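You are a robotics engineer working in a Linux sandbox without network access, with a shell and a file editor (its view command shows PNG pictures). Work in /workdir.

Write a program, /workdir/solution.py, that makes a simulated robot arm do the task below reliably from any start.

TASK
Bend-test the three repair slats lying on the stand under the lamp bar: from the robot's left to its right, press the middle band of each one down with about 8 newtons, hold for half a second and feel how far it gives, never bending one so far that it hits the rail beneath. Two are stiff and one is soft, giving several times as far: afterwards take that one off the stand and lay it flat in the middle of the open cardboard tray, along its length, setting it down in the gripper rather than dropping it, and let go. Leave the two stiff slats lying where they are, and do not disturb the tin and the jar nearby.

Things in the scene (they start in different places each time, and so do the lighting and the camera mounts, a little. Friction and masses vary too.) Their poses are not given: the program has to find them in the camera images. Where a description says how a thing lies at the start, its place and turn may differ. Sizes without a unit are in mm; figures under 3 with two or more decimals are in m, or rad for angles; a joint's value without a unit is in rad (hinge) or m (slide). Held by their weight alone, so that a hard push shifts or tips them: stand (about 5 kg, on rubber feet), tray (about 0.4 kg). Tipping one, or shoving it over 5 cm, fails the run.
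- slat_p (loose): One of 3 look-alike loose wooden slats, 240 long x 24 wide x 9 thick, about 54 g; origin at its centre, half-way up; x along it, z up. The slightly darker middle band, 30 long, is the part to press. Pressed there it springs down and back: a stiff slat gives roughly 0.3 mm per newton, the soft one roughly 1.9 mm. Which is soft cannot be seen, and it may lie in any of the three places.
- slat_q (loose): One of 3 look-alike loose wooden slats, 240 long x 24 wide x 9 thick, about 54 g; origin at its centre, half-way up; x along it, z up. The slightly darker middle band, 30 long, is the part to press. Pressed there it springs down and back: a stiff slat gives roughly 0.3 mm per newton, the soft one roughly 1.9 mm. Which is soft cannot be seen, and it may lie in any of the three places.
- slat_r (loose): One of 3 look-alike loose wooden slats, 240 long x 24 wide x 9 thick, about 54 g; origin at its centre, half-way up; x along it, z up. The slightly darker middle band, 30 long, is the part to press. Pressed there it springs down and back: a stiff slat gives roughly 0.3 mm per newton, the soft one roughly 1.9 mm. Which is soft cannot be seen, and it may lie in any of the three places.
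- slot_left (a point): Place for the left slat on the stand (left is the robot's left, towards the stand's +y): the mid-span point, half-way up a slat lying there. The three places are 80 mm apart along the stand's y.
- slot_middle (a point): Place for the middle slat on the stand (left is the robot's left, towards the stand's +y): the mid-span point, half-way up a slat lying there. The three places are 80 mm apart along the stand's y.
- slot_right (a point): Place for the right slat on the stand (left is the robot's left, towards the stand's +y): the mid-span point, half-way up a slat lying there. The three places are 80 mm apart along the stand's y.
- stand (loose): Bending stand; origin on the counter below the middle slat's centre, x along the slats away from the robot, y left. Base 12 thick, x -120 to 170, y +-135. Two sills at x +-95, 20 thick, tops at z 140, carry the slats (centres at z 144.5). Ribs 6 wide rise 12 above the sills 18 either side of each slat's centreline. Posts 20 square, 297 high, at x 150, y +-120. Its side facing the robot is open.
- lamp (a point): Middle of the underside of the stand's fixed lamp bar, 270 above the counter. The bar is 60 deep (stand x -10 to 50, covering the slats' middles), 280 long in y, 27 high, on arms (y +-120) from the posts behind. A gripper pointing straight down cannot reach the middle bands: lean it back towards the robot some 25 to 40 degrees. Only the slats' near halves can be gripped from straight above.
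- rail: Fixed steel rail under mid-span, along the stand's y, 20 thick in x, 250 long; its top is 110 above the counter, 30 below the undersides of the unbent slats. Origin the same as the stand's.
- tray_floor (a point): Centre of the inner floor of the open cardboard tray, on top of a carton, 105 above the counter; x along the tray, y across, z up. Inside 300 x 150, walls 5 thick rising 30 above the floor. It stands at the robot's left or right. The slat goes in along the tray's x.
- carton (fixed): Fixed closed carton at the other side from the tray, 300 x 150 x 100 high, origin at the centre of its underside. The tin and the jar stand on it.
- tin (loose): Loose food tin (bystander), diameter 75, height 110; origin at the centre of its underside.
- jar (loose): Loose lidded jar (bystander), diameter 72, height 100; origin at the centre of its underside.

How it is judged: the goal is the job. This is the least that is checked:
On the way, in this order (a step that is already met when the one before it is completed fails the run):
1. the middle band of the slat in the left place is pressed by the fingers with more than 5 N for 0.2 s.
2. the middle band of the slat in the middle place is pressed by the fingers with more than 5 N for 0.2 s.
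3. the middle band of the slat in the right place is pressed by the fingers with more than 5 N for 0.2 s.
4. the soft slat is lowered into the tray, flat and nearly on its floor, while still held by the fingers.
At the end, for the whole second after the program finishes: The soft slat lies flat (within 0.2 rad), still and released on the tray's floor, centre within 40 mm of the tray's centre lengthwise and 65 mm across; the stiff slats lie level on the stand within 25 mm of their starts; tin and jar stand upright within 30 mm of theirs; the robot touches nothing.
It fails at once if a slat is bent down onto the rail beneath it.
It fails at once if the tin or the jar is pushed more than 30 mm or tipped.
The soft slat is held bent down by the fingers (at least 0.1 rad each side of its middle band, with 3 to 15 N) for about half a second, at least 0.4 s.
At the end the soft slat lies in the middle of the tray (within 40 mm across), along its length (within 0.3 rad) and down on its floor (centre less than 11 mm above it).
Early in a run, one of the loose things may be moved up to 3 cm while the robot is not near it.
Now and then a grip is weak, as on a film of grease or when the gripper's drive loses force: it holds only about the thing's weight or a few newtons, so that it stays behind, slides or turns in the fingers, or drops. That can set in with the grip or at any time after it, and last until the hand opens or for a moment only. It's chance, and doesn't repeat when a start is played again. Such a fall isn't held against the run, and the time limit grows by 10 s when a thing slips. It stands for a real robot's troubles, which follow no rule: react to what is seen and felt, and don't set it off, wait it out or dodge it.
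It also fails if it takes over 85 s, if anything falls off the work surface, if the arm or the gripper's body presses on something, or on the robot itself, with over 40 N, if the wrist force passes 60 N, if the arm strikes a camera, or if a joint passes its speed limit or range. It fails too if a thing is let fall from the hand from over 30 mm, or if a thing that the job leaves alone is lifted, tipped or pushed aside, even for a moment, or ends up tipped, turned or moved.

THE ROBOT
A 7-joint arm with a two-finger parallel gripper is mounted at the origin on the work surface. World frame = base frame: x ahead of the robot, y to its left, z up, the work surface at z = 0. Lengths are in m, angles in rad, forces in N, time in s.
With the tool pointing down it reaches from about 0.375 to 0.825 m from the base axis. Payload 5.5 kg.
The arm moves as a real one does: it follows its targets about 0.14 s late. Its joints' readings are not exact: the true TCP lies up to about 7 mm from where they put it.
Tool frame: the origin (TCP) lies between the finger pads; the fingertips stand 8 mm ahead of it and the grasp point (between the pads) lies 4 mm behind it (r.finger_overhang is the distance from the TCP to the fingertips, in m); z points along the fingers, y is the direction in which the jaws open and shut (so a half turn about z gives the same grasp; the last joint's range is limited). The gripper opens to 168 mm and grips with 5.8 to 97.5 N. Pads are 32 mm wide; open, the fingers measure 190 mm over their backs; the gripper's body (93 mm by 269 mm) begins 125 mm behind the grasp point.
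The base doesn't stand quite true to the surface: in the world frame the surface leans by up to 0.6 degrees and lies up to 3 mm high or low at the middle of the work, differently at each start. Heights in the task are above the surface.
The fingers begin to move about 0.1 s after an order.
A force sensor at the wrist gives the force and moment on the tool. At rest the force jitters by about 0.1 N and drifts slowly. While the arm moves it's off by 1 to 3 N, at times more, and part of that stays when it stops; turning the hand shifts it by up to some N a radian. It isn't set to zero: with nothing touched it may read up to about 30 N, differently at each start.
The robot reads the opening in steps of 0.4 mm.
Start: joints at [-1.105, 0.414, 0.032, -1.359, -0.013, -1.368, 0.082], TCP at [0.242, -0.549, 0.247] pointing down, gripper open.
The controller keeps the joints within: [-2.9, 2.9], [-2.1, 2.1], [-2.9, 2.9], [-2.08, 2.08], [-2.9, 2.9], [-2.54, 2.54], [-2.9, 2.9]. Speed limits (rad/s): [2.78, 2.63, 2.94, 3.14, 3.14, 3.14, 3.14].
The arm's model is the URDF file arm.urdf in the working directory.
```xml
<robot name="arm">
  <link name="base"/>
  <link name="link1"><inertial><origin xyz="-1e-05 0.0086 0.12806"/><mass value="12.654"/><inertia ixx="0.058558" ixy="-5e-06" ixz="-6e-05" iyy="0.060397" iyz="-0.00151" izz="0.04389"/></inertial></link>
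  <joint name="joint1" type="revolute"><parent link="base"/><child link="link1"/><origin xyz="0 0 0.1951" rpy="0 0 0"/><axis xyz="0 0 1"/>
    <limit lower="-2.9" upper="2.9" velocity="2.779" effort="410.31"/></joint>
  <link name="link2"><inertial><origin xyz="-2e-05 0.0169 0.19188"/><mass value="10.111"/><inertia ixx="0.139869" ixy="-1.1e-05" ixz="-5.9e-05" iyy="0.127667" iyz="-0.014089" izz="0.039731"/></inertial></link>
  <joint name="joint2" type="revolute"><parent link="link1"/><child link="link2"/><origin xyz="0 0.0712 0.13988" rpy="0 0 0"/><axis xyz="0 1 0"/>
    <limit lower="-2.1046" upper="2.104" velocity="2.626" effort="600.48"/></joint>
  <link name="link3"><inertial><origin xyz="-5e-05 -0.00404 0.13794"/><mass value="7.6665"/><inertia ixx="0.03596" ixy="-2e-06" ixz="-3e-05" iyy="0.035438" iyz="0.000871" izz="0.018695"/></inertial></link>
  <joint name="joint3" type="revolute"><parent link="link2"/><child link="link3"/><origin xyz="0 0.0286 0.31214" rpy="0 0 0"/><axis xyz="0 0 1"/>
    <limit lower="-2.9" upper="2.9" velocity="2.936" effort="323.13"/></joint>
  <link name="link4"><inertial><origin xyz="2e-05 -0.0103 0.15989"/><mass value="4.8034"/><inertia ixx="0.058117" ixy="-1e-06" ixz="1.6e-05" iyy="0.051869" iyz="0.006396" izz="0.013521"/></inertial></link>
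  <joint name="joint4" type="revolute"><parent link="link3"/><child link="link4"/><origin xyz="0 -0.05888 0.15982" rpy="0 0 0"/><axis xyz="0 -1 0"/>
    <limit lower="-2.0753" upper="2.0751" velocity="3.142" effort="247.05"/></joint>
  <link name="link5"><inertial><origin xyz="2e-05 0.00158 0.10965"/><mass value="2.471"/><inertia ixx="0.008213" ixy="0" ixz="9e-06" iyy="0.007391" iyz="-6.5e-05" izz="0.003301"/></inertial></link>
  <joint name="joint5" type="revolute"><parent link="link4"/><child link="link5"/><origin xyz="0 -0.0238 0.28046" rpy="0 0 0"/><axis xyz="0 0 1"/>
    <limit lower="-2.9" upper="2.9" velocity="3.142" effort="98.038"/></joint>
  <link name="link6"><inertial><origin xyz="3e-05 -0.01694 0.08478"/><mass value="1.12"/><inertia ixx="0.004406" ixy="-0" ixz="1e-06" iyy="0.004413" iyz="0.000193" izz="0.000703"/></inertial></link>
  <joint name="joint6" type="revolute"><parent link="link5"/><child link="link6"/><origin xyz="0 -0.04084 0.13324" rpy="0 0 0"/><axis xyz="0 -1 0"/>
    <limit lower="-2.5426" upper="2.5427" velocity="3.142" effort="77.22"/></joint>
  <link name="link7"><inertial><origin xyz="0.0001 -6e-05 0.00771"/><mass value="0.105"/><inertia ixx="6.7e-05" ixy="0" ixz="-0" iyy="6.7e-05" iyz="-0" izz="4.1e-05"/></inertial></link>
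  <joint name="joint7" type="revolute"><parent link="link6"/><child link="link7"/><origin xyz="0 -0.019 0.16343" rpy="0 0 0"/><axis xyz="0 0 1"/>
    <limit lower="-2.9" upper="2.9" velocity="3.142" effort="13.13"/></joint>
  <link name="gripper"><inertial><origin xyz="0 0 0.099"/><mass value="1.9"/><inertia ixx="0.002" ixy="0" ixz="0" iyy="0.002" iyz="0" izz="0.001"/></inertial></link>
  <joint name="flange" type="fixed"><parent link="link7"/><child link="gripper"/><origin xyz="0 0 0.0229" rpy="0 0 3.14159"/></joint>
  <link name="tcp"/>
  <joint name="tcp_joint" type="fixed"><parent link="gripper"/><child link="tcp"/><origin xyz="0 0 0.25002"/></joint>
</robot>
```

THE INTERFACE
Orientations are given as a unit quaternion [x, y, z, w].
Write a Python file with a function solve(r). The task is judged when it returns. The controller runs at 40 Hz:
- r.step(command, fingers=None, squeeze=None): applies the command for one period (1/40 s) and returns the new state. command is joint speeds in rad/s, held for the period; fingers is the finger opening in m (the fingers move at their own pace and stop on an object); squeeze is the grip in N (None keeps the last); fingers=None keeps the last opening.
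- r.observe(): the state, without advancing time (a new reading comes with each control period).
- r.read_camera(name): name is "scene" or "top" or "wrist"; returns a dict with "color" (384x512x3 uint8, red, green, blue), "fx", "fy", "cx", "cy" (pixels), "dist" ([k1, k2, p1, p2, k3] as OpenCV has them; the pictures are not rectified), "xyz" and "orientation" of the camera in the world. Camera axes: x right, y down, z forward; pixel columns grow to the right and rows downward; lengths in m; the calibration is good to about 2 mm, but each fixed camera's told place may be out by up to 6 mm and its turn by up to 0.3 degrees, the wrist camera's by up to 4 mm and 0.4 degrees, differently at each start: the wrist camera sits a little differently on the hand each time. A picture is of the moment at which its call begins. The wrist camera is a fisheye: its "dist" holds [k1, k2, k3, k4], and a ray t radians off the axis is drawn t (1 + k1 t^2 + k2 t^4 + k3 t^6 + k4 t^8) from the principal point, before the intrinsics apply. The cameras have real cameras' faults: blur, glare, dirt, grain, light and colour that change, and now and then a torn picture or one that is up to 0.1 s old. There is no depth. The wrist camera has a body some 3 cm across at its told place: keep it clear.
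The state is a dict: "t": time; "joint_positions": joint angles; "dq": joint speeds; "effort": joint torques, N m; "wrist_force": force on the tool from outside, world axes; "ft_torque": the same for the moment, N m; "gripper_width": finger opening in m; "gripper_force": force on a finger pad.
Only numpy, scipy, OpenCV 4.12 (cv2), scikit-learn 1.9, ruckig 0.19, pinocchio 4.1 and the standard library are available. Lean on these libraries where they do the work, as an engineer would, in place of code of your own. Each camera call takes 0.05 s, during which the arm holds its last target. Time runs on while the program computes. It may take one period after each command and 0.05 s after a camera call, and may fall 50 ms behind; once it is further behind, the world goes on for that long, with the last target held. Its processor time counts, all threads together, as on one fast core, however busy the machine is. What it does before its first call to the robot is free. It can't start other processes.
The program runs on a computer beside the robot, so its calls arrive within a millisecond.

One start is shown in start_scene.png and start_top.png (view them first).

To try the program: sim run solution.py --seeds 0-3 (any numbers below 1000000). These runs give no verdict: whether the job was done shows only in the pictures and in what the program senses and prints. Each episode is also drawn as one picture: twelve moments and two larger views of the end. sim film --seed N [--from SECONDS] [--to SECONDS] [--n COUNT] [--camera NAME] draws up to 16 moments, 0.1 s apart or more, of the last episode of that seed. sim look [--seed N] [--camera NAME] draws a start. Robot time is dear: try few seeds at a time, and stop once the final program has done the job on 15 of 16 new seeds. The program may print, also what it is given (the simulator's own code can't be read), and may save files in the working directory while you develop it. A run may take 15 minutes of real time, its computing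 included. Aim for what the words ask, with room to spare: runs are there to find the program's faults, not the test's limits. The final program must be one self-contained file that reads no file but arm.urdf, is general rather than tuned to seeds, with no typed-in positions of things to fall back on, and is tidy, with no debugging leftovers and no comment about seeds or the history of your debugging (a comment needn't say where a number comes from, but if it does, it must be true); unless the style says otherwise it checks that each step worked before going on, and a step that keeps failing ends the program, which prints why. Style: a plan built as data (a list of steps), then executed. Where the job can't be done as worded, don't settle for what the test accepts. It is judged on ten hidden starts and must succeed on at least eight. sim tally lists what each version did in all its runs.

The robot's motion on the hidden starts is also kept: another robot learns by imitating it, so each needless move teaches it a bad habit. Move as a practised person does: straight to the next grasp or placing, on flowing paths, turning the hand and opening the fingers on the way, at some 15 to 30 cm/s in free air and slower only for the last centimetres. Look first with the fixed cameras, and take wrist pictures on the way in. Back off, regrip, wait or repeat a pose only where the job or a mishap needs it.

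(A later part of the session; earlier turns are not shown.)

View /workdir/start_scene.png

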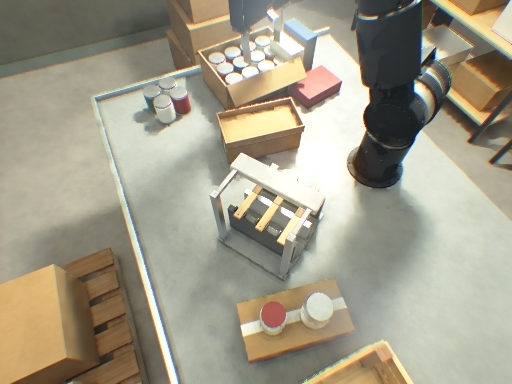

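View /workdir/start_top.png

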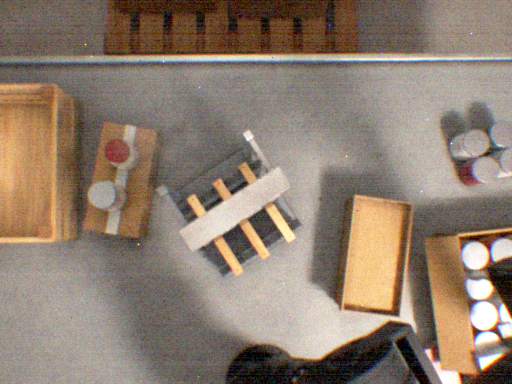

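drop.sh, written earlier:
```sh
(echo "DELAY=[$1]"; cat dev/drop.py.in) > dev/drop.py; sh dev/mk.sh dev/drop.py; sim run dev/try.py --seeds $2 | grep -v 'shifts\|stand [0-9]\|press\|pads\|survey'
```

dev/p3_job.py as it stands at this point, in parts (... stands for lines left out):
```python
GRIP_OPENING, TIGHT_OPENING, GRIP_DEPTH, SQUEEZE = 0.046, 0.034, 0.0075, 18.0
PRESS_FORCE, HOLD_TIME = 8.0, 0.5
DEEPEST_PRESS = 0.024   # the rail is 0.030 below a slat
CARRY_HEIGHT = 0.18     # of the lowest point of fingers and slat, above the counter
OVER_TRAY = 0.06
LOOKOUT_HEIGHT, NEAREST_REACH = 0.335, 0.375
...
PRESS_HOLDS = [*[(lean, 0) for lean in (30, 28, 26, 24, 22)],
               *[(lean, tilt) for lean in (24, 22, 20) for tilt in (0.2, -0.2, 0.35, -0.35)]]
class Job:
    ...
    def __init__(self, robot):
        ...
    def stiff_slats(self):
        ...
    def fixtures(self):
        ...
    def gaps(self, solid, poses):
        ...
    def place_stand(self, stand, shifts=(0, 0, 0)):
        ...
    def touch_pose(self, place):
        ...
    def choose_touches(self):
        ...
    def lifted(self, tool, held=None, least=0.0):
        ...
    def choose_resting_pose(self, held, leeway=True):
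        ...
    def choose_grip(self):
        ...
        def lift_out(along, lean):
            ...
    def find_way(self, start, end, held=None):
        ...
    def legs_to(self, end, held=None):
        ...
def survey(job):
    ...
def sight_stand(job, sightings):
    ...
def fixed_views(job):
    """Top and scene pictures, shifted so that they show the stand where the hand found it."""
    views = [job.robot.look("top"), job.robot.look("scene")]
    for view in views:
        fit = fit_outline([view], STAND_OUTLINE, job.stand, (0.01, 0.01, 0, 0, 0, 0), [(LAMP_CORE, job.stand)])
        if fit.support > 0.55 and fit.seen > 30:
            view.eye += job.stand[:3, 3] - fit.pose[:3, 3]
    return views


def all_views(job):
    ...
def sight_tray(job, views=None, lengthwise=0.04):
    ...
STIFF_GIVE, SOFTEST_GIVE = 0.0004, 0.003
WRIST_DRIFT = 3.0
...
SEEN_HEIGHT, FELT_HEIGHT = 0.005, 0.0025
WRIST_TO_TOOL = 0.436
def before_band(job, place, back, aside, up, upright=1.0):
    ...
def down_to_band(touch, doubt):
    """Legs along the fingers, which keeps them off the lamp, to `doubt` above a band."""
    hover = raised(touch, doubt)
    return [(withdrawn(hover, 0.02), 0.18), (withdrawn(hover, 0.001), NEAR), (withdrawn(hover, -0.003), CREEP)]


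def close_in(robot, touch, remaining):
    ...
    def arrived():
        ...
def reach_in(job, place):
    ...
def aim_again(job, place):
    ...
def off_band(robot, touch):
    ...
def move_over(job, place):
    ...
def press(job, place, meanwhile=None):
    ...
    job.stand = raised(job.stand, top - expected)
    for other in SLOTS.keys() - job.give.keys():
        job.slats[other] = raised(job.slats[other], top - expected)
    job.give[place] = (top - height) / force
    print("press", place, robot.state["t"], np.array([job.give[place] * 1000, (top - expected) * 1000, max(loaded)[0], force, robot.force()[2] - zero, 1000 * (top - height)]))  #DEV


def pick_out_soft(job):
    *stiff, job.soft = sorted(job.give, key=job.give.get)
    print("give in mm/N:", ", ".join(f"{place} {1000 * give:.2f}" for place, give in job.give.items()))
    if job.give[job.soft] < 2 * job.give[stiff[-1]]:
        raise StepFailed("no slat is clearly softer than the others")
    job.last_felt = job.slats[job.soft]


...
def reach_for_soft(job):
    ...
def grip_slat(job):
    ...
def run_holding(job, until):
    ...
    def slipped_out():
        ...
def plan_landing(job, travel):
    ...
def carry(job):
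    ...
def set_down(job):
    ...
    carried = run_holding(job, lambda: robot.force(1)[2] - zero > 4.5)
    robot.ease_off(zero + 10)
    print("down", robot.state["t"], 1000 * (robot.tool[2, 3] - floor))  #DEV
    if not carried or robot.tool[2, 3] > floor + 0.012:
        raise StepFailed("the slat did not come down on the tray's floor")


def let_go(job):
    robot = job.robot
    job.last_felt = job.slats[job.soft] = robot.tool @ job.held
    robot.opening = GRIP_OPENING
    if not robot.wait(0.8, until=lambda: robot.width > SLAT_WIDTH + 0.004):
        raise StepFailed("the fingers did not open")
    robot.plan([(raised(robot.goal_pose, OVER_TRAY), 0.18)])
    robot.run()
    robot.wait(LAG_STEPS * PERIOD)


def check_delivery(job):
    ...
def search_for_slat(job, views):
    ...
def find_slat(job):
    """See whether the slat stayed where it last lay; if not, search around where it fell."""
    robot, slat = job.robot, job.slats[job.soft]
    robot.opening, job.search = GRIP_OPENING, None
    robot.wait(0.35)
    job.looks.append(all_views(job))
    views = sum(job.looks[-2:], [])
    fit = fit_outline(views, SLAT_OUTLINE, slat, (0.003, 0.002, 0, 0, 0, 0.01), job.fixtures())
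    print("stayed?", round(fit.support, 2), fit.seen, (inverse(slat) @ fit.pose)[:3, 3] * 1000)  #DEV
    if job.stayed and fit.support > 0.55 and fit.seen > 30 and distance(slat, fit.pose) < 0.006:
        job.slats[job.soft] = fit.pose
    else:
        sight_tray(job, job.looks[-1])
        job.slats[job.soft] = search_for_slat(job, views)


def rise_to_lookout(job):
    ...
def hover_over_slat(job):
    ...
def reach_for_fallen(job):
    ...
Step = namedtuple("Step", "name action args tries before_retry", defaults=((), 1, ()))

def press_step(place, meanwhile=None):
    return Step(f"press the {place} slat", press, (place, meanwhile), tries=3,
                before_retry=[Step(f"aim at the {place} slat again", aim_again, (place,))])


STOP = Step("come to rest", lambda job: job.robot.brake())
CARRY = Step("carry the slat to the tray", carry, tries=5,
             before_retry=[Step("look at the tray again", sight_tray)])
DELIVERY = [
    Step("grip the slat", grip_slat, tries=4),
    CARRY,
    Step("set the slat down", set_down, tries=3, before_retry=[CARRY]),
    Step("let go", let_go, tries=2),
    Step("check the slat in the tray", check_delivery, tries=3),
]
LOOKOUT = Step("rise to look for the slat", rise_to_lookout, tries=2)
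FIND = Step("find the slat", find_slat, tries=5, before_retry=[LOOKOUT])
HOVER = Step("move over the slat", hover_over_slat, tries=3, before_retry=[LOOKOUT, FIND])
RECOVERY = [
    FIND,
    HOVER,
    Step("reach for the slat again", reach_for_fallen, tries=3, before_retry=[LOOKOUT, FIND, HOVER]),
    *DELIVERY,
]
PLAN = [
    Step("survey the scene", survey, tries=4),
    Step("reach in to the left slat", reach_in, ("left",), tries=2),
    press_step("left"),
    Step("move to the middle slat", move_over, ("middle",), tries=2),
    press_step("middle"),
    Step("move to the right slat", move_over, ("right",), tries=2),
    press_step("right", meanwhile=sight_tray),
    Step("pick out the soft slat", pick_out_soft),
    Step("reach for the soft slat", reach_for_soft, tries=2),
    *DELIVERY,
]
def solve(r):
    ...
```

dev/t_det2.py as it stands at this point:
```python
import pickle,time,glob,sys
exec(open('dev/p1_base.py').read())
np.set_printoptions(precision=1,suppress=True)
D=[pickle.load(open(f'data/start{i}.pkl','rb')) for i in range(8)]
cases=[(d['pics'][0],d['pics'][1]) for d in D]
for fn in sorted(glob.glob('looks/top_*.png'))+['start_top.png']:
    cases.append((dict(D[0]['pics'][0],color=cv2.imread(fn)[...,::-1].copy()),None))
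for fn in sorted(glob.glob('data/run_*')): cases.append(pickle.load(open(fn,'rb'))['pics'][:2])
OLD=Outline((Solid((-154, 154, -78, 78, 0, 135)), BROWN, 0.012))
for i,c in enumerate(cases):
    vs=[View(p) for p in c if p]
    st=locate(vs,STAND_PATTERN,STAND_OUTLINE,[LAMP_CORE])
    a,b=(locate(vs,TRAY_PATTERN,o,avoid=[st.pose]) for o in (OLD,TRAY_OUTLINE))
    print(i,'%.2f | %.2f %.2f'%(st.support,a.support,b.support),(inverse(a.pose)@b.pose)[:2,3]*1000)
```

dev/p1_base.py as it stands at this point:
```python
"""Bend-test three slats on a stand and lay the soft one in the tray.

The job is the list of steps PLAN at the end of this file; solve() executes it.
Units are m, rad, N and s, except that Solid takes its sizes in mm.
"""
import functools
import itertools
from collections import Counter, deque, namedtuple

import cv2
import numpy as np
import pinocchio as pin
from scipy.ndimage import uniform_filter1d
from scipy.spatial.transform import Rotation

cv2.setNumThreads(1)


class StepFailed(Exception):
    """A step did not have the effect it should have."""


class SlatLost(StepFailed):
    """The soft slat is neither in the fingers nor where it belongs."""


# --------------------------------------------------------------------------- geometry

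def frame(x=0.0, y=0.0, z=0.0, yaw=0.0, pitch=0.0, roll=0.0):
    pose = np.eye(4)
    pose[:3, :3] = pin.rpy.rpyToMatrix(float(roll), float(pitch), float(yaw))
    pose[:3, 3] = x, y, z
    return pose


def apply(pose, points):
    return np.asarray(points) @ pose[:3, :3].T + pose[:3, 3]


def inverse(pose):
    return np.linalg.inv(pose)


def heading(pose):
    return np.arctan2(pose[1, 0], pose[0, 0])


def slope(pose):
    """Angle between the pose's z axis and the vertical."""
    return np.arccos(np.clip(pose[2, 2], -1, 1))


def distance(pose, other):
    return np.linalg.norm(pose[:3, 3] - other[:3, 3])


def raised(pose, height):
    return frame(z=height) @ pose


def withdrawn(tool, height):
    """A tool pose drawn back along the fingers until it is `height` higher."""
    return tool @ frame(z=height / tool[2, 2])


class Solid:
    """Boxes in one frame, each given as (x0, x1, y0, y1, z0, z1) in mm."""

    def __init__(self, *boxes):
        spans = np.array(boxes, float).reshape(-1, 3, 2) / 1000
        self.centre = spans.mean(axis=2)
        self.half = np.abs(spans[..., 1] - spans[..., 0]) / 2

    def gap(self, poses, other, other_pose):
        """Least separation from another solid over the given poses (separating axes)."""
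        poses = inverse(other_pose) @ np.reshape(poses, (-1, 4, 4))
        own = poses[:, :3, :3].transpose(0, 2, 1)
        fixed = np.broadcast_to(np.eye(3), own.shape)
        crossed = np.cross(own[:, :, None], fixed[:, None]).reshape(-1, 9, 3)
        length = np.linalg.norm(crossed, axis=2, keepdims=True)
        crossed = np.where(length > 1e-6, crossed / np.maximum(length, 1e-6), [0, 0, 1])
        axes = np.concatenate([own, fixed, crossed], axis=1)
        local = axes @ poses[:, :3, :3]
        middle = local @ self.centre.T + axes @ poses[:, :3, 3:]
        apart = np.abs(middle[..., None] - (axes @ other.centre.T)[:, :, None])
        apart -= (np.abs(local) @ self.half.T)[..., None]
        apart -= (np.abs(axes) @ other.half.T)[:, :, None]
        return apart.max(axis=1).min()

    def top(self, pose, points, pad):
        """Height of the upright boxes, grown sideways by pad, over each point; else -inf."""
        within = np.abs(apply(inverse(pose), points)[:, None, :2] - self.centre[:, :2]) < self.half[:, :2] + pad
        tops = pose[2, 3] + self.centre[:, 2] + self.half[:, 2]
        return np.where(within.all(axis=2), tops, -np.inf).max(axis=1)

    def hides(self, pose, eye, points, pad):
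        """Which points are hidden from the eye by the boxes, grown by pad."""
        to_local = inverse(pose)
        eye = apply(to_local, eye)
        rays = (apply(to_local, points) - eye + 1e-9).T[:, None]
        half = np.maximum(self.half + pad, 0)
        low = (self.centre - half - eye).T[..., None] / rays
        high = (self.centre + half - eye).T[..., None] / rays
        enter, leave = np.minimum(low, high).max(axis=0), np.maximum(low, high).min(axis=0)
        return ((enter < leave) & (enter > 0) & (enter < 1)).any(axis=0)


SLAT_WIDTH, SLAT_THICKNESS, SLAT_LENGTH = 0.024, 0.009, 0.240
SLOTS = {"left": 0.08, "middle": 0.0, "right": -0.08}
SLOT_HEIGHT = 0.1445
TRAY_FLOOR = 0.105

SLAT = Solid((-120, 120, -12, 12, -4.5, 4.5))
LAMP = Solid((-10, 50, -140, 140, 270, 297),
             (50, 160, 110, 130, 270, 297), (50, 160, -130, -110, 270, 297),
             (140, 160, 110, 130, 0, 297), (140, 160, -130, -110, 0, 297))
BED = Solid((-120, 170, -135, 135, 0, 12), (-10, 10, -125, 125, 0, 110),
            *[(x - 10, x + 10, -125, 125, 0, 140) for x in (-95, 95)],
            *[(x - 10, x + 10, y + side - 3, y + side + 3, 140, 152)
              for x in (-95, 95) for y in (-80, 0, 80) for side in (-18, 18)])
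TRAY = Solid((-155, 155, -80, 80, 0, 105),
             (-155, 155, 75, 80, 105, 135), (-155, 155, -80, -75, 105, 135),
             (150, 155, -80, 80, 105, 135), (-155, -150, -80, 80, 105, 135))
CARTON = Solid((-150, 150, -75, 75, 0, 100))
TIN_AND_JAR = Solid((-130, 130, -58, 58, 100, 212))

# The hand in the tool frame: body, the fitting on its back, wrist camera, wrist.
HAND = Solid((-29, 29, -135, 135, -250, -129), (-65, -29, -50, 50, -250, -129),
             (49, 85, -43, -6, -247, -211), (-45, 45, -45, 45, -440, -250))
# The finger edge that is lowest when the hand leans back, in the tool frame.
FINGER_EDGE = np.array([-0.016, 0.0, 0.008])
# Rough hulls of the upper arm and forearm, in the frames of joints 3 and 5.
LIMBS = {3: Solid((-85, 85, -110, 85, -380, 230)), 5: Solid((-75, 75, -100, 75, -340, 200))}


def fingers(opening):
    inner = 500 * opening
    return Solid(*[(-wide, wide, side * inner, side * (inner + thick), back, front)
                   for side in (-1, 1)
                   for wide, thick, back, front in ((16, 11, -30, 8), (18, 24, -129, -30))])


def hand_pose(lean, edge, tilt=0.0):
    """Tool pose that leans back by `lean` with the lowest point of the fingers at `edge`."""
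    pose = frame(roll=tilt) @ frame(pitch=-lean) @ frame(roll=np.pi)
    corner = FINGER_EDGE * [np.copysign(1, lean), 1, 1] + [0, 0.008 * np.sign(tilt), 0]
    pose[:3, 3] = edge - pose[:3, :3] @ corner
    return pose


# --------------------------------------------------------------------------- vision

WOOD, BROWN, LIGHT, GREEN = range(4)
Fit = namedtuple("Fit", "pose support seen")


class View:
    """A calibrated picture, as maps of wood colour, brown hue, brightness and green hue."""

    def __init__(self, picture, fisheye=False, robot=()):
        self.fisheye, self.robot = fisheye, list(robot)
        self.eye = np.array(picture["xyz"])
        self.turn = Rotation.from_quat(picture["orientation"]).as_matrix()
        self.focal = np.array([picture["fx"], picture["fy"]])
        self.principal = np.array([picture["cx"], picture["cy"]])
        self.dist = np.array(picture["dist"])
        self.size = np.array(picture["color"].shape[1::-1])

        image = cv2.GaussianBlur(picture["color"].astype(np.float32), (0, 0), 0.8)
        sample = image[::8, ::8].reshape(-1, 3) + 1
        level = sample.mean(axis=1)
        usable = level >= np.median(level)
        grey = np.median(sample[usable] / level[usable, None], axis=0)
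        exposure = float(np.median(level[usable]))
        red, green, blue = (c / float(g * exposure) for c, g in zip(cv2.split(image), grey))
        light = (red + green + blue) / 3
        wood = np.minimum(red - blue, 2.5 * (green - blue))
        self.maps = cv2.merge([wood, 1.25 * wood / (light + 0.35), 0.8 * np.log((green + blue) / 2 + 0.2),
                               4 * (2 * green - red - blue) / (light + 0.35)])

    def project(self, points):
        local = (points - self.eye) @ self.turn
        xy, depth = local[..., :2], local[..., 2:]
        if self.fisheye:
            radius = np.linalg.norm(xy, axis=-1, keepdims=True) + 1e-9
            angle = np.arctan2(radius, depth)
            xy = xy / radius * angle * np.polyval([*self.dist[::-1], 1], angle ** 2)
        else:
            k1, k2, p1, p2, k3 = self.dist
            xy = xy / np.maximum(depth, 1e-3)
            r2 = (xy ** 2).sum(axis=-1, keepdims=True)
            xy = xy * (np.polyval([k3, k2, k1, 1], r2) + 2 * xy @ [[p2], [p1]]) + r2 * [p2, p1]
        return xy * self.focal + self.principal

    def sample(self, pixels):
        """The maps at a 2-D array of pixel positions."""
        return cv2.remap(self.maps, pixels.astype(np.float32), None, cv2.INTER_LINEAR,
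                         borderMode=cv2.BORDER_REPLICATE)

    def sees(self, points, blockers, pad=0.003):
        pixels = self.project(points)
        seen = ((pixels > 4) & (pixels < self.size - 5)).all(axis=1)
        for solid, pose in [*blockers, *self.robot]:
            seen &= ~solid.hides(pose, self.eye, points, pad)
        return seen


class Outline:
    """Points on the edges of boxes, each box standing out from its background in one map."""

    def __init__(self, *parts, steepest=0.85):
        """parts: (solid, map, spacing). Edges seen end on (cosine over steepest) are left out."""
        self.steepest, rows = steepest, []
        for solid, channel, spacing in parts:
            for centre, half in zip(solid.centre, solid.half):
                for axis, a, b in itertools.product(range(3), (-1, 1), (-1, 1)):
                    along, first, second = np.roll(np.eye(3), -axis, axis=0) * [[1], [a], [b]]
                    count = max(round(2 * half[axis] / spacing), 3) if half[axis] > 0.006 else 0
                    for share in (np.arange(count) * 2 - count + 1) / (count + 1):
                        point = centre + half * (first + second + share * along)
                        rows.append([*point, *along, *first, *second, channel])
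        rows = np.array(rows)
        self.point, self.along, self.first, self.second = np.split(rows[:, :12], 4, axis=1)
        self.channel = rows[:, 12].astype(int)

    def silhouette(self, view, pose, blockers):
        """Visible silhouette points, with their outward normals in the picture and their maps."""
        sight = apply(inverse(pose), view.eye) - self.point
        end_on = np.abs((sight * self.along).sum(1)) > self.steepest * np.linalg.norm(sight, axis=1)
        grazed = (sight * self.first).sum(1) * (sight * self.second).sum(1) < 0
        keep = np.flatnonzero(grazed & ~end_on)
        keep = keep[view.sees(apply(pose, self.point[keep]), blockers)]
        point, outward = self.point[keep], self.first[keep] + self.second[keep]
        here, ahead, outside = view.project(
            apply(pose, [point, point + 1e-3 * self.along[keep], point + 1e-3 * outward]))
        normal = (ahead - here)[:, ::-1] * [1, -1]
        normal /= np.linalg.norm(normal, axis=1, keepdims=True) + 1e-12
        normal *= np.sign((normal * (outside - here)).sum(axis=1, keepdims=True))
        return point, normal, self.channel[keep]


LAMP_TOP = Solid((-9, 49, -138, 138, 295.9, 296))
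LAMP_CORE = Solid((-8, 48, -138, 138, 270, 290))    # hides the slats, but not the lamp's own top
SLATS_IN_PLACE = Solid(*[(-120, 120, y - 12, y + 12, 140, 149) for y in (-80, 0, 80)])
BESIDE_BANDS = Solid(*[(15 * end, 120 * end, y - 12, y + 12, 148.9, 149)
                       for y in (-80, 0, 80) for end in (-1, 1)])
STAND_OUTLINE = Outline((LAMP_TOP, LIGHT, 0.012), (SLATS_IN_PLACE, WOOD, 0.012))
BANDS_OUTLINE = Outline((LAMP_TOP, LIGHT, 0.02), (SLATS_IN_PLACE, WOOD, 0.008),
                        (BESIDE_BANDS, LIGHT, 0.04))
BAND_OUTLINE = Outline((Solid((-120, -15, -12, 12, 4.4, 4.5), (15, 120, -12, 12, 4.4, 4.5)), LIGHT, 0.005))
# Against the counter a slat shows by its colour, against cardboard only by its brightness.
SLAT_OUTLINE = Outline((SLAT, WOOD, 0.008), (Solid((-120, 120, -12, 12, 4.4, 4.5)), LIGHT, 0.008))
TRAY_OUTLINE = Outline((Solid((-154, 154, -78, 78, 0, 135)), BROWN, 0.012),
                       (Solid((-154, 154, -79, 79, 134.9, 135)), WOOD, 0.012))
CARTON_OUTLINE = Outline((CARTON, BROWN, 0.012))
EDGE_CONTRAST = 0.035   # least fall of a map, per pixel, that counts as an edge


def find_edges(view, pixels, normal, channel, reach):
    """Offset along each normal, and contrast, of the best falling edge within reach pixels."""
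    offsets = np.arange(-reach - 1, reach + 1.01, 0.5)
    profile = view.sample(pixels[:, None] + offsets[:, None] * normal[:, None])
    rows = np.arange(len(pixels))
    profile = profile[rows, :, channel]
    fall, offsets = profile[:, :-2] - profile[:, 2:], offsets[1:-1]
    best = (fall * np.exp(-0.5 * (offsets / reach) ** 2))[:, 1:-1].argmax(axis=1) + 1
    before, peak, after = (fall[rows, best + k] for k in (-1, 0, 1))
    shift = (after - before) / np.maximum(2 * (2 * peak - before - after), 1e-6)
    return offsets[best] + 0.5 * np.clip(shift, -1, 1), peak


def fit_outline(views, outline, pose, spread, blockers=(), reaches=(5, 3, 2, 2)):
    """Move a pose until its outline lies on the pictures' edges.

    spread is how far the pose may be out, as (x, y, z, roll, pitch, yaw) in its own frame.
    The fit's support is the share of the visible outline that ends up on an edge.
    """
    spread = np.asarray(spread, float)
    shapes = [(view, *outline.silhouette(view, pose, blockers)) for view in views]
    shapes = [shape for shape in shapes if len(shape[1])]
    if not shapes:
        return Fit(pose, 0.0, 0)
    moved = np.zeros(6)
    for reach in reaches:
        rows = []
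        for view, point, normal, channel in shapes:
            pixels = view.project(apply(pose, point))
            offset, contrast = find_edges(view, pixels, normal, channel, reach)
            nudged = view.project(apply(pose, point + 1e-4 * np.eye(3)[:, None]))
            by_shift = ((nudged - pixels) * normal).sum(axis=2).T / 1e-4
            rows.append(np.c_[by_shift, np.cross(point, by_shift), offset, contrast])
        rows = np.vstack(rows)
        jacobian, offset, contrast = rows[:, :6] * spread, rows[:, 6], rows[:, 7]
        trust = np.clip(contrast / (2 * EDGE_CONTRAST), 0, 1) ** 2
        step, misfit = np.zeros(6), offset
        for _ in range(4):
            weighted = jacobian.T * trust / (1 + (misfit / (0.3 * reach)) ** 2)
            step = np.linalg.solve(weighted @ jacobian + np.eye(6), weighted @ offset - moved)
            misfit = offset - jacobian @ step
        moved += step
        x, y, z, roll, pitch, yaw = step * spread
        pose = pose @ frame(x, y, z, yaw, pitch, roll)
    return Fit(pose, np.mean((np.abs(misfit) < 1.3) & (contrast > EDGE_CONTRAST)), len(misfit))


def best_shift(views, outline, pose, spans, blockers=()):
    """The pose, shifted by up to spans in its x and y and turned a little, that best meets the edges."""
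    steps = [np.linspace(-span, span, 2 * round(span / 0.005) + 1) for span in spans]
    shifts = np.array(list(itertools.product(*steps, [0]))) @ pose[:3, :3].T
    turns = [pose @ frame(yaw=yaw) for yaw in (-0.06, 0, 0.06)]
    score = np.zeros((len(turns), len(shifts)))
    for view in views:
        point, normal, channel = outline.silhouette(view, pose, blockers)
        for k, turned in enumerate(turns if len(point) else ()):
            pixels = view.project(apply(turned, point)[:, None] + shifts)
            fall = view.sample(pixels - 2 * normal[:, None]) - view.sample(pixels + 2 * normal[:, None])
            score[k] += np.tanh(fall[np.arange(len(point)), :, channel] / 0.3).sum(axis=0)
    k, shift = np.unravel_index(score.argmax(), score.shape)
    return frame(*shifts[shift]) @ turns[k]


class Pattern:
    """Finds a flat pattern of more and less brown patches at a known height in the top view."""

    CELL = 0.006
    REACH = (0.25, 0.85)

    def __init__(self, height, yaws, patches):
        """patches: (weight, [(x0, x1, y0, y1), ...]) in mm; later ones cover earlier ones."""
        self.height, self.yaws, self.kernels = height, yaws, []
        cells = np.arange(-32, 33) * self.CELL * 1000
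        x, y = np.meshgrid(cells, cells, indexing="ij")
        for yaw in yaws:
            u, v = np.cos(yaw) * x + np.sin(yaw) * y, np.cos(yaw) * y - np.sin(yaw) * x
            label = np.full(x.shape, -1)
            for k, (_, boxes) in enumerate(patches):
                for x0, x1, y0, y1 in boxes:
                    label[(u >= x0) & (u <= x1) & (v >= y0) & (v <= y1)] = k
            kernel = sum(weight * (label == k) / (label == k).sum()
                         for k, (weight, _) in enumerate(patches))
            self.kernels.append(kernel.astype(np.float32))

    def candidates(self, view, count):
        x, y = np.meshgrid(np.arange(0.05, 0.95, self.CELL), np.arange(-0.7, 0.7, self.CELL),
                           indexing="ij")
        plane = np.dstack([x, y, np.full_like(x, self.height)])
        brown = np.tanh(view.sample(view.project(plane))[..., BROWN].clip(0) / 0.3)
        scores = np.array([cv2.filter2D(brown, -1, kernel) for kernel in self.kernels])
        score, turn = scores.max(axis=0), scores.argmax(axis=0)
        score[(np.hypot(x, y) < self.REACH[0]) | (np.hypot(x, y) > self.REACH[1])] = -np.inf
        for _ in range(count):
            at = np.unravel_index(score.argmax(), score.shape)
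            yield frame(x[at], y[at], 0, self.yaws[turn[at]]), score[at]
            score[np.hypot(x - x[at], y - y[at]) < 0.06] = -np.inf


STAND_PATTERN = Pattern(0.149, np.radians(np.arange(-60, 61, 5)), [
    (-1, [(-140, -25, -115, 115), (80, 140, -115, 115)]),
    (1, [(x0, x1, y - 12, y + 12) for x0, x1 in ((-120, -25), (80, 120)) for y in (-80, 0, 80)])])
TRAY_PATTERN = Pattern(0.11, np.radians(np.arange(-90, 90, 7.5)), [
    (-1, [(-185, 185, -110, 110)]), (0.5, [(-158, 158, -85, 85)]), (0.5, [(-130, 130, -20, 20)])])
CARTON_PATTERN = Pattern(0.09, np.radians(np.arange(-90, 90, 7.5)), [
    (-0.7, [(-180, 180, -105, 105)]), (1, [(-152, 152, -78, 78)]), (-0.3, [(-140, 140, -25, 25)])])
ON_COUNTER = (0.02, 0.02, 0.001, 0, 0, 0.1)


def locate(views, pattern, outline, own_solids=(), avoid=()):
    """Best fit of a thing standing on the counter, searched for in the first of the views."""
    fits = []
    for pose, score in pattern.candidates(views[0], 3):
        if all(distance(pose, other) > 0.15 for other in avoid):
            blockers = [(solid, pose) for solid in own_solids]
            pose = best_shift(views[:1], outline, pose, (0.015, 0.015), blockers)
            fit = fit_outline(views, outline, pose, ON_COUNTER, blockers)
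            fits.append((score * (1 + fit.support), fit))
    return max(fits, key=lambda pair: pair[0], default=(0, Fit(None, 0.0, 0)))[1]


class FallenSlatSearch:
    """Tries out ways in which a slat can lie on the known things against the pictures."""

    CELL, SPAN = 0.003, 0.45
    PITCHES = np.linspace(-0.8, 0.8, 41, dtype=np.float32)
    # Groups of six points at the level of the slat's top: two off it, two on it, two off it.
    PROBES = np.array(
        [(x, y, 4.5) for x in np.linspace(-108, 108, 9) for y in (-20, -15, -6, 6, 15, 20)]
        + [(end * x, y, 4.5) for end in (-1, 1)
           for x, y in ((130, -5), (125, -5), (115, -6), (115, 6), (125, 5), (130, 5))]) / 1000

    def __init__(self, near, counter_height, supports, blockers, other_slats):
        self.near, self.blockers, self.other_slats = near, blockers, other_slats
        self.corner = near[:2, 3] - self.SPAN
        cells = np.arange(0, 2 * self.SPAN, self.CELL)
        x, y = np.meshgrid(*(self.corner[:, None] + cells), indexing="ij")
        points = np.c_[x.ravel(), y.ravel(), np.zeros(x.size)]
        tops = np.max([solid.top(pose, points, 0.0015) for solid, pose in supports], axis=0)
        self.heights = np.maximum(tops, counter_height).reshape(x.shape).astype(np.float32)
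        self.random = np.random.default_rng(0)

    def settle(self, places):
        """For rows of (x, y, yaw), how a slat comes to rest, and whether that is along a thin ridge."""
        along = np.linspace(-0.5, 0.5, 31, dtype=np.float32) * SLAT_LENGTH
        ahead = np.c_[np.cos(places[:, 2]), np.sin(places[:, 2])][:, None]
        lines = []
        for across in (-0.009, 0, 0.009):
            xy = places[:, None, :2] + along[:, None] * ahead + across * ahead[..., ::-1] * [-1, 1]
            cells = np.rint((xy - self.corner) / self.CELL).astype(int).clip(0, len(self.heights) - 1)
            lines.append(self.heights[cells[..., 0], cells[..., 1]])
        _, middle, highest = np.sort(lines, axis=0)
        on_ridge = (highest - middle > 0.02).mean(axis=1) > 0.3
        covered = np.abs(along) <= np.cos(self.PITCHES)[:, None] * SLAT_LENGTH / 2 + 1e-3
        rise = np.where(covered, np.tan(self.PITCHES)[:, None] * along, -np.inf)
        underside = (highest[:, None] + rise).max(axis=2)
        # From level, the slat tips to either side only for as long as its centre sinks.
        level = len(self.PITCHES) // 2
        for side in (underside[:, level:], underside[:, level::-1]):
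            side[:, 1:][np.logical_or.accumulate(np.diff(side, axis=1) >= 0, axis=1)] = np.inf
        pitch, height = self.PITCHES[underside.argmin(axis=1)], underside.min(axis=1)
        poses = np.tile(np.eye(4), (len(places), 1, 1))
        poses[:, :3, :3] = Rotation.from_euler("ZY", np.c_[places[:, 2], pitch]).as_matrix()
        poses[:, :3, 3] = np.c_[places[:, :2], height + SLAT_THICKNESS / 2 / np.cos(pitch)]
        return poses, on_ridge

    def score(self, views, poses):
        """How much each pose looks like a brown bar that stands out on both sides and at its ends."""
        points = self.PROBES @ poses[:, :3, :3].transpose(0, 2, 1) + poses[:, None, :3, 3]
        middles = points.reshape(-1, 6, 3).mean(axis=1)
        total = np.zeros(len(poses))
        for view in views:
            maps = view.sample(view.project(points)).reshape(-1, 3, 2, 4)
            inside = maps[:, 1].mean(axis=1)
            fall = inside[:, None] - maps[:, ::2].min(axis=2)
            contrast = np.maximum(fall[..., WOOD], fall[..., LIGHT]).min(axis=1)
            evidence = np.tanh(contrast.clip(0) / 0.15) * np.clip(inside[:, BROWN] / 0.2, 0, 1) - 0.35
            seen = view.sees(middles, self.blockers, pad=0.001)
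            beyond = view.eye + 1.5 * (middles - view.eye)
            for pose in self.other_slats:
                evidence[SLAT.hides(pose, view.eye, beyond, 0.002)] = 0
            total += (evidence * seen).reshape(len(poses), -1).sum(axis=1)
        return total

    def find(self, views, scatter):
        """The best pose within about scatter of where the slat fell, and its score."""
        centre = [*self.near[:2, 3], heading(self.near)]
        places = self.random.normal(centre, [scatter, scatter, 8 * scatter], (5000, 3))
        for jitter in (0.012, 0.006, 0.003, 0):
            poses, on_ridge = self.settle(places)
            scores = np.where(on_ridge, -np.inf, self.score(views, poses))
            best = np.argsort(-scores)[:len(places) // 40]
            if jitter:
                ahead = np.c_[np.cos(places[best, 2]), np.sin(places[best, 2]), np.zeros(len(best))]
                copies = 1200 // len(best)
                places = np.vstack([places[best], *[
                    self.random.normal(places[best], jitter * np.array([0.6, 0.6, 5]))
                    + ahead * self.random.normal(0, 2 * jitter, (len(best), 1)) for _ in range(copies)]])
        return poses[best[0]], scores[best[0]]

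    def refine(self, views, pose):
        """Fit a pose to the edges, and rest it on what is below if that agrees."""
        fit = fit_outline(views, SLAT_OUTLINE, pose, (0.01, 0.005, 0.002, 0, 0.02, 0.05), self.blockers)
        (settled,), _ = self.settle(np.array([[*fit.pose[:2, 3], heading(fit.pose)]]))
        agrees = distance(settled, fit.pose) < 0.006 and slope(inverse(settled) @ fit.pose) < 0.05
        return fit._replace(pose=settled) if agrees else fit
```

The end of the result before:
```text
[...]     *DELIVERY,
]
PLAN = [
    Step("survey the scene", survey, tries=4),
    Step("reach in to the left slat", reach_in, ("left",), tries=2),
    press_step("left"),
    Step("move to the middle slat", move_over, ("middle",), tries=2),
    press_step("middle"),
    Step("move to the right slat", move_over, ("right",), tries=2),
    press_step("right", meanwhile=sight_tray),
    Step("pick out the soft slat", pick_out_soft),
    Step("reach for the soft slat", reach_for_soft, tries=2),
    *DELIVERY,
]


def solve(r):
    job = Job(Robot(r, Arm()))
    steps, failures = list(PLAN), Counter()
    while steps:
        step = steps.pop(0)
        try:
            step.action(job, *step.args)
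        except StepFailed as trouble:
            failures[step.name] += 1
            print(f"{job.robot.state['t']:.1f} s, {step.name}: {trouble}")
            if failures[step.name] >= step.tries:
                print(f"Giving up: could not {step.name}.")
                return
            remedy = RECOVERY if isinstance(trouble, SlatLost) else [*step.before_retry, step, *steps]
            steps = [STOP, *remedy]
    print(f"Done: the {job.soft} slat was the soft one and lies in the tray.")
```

```bash
cd /workdir && python3 - <<'E'
s=open('dev/p3_job.py').read()
def rep(a,b):
    global s
    assert a in s,a
    s=s.replace(a,b)
rep('''        fit = fit_outline([view], STAND_OUTLINE, job.stand, (0.01, 0.01, 0, 0, 0, 0), [(LAMP_CORE, job.stand)])
''','''        fit = fit_outline([view], STAND_OUTLINE, job.stand, (0.01, 0.01, 0, 0, 0, 0),
                          [(LAMP_CORE, job.stand)])
''')
rep('''    return [(withdrawn(hover, 0.02), 0.18), (withdrawn(hover, 0.001), NEAR), (withdrawn(hover, -0.003), CREEP)]
''','''    return [(withdrawn(hover, height), speed)
            for height, speed in ((0.02, 0.18), (0.001, NEAR), (-0.003, CREEP))]
''')
rep("robot.opening, job.search = GRIP_OPENING, None","robot.opening, job.search = TIGHT_OPENING, None")
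rep("aim_again, (place,))])","aim_again, (place,), tries=2)])")
rep('''CARRY = Step("carry the slat to the tray", carry, tries=5,
             before_retry=[Step("look at the tray again", sight_tray)])
''','''SIGHT_TRAY = Step("look at the tray again", sight_tray)
CARRY = Step("carry the slat to the tray", carry, tries=5, before_retry=[SIGHT_TRAY])
''')
rep("before_retry=[CARRY])","before_retry=[SIGHT_TRAY, CARRY])")
rep("def let_go(job):\n",'def let_go(job):\n    """Open the fingers and lift them clear of the tray."""\n')
rep("def pick_out_soft(job):\n",'def pick_out_soft(job):\n    """The soft slat is the one that gave far more than the other two."""\n')
open('dev/p3_job.py','w').write(s)
s=open('dev/p1_base.py').read()
rep('''        within = np.abs(apply(inverse(pose), points)[:, None, :2] - self.centre[:, :2]) < self.half[:, :2] + pad
''','''        local = apply(inverse(pose), points)[:, None, :2]
        within = np.abs(local - self.centre[:, :2]) < self.half[:, :2] + pad
''')
open('dev/p1_base.py','w').write(s)
E
sh dev/drop.sh 0.6,1.3 15; sh dev/drop.sh 0.02,0.75 37; sh dev/drop.sh 1.1 20
```

```text
seed 15: ran (35.33 s, 6.06 s of it while the program computed)
  peaks (forces smoothed over 0.04 s; joint_speed as a share of its limit): {'wrist_N': 8.61, 'joint_speed': 0.44}
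  printed:
    tray 9.975 0.61 208 [15.871 15.491  0.   ] 0.025
    give in mm/N: left 2.76, middle 0.46, right 0.46
    grip 12.25 0.023374 18.02253517042118
    DROP 12.85
    13.2 s, carry the slat to the tray: the slat slipped out of the fingers
    stayed? 0.03 116 [-0.09  -0.031  0.   ]
    tray 13.775 0.74 240 [ 6.55  -0.873  0.   ] -0.017
    search 13.775 2.4292794466018677 0.6736111111111112 [-0.02   0.012  0.157] [0.004 0.281 0.157] 0.17714924570518234 0.0
    13.8 s, find the slat: the slat is not to be seen
    stayed? 0.03 225 [-0.226  0.616  0.   ]
    tray 17.1583 0.66 365 [-0.654 -1.601  0.   ] -0.007
    search 17.1583 5.403275966644287 0.7612903225806451 [-0.014  0.011  0.157] [0.009 0.282 0.157] 0.1853260960041907 1.4901161193847656e-08
    grip 23.2167 0.023751 17.80735353628188
    DROP 24.5167
    tray 24.6417 0.8 76 [ 1.366 -9.409  0.   ] -0.002
    24.9 s, set the slat down: the slat slipped out of the fingers
    stayed? 0.64 94 [ 3.305 -0.421  0.   ]
    tray 25.3667 0.65 216 [0.311 0.599 0.   ] -0.009
    search 25.3667 5.2255964279174805 0.5974025974025974 [-0.034 -0.272  0.11 ] [-0.005  0.007  0.11 ] 0.11688402200535816 0.0
    touched -2.865977640956405 True -2.9825308491404496
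    grip 30.5333 0.023751 18.006336092948914
    tray 31.4333 0.87 76 [0.15  0.198 0.   ] -0.002
    down 33.0083 -1.4187577123883355
    check 0.47 66 [  0.505  -0.054 108.076] 0.005
    Done: the left slat was the soft one and lies in the tray.
    data/run_587_20878.pkl [30.039 -0.024] [ 0.587  0.001 -0.005] 0.15813420981066983
seed 15 drawn, picture: /workdir/pics/film_40_15.png
1 run
seed 37: ran (34.15 s, 10.5 s of it while the program computed)
  peaks (forces smoothed over 0.04 s; joint_speed as a share of its limit): {'wrist_N': 10.89, 'joint_speed': 0.5}
  printed:
    tray 10.3083 0.68 305 [-23.38 -11.03   0.  ] 0.007
    give in mm/N: left 2.69, middle 0.46, right 0.45
    grip 12.5583 0.022997 18.031709288969004
    DROP 12.5833
    13.0 s, carry the slat to the tray: the slat slipped out of the fingers
    stayed? 0.76 37 [-0.859 -1.22   0.   ]
    grip 15.2583 0.023374 18.00863624570411
    DROP 16.0083
    16.4 s, carry the slat to the tray: the slat slipped out of the fingers
    stayed? 0.01 134 [-0.444  0.228  0.   ]
    tray 16.8833 0.52 255 [-5.668 -1.845  0.   ] -0.006
    search 16.8833 3.174161285161972 0.3561643835616438 [0.023 0.316 0.138] [-0.012  0.063  0.138] 0.027591345968616787 0.23999999463558183
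    16.9 s, find the slat: the slat is not to be seen
    stayed? 0.04 269 [-0.519 -2.952  0.   ]
    tray 20.1833 0.6 382 [ 6.112 -8.844  0.   ] -0.005
    search 20.1833 12.778766870498657 0.3651452282157676 [0.104 0.333 0.077] [0.059 0.102 0.077] 0.16895828045597752 0.6800000071525574
    20.2 s, find the slat: the slat is not to be seen
    stayed? 0.04 303 [ 5.604 -1.727  0.   ]
    tray 24.3917 0.61 402 [0.418 8.1   0.   ] 0.013
    search 24.3917 6.158010005950928 0.703125 [-0.034  0.165  0.004] [-0.054 -0.093  0.004] 0.010272110975082802 0.0
    24.4 s, move over the slat: there is no grip on the slat that the hand can get to
    stayed? 0.8 66 [ 0.716 -2.63   0.   ]
    tray 28.8917 0.63 364 [-0.791 -2.133  0.   ] 0.01
    search 28.8917 6.546634197235107 0.7352941176470589 [-0.034  0.163  0.004] [-0.053 -0.093  0.004] 0.02661275166567756 0.0
    28.9 s, move over the slat: there is no grip on the slat that the hand can get to
    stayed? 0.75 69 [ 0.582 -0.324  0.   ]
    tray 31.05 0.63 370 [ 0.066 -0.078  0.   ] 0.001
    search 31.05 5.692795038223267 0.6901408450704225 [-0.034  0.162  0.004] [-0.053 -0.094  0.004] 0.02660715150052772 0.0
    31.1 s, move over the slat: there is no grip on the slat that the hand can get to
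    Giving up: could not move over the slat.
    data/run_481_20922.pkl [27.963 -0.   ] [ 0.481  0.098 -0.002] 0.15867994439532349
seed 37 drawn, picture: /workdir/pics/film_41_37.png
1 run
seed 20: ran (31.81 s, 7.51 s of it while the program computed)
  peaks (forces smoothed over 0.04 s; joint_speed as a share of its limit): {'wrist_N': 14.45, 'joint_speed': 0.53}
  printed:
    tray 9.9417 0.68 284 [ 4.557 -4.408  0.   ] -0.013
    give in mm/N: left 0.46, middle 0.46, right 2.79
    grip 11.6167 0.023374 18.025141060352325
    DROP 12.7167
    13.1 s, carry the slat to the tray: the slat slipped out of the fingers
    stayed? 0.05 99 [0.22  0.565 0.   ]
    tray 13.5667 0.71 221 [-3.199 -5.331  0.   ] 0.005
    search 13.5667 2.483170360326767 0.3283582089552239 [-0.001 -0.298  0.128] [-0.055 -0.001  0.128] -0.0021927155071616504 0.15999999642372045
    13.6 s, find the slat: the slat is not to be seen
    stayed? 0.08 248 [0.993 2.452 0.   ]
    tray 16.95 0.7 288 [-1.34  -1.062  0.   ] 0.004
    search 16.95 6.737022757530212 0.4166666666666667 [ 0.104 -0.393  0.004] [ 0.033 -0.112  0.004] -0.007420529157224621 0.0
    16.9 s, find the slat: the slat is not to be seen
    stayed? 0.07 291 [0.997 2.73  0.   ]
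    tray 21.1667 0.69 336 [ 1.168 -6.542  0.   ] 0.006
    search 21.1667 7.073830530047417 0.5660919540229885 [ 0.001 -0.288  0.128] [-0.051  0.016  0.128] -0.12540867437937783 0.15999999642372115
    grip 27.6083 0.023374 18.02015366682099
    tray 28.6083 0.72 83 [-0.72   7.559  0.   ] -0.007
    down 29.4833 2.7925552836176455
    check 0.55 74 [  0.346  -8.68  112.299] 0.017
    Done: the right slat was the soft one and lies in the tray.
    data/run_509_20964.pkl [30. -0.] [ 0.509  0.013 -0.   ] -0.19626114158095426
seed 20 drawn, picture: /workdir/pics/film_42_20.png
1 run
```

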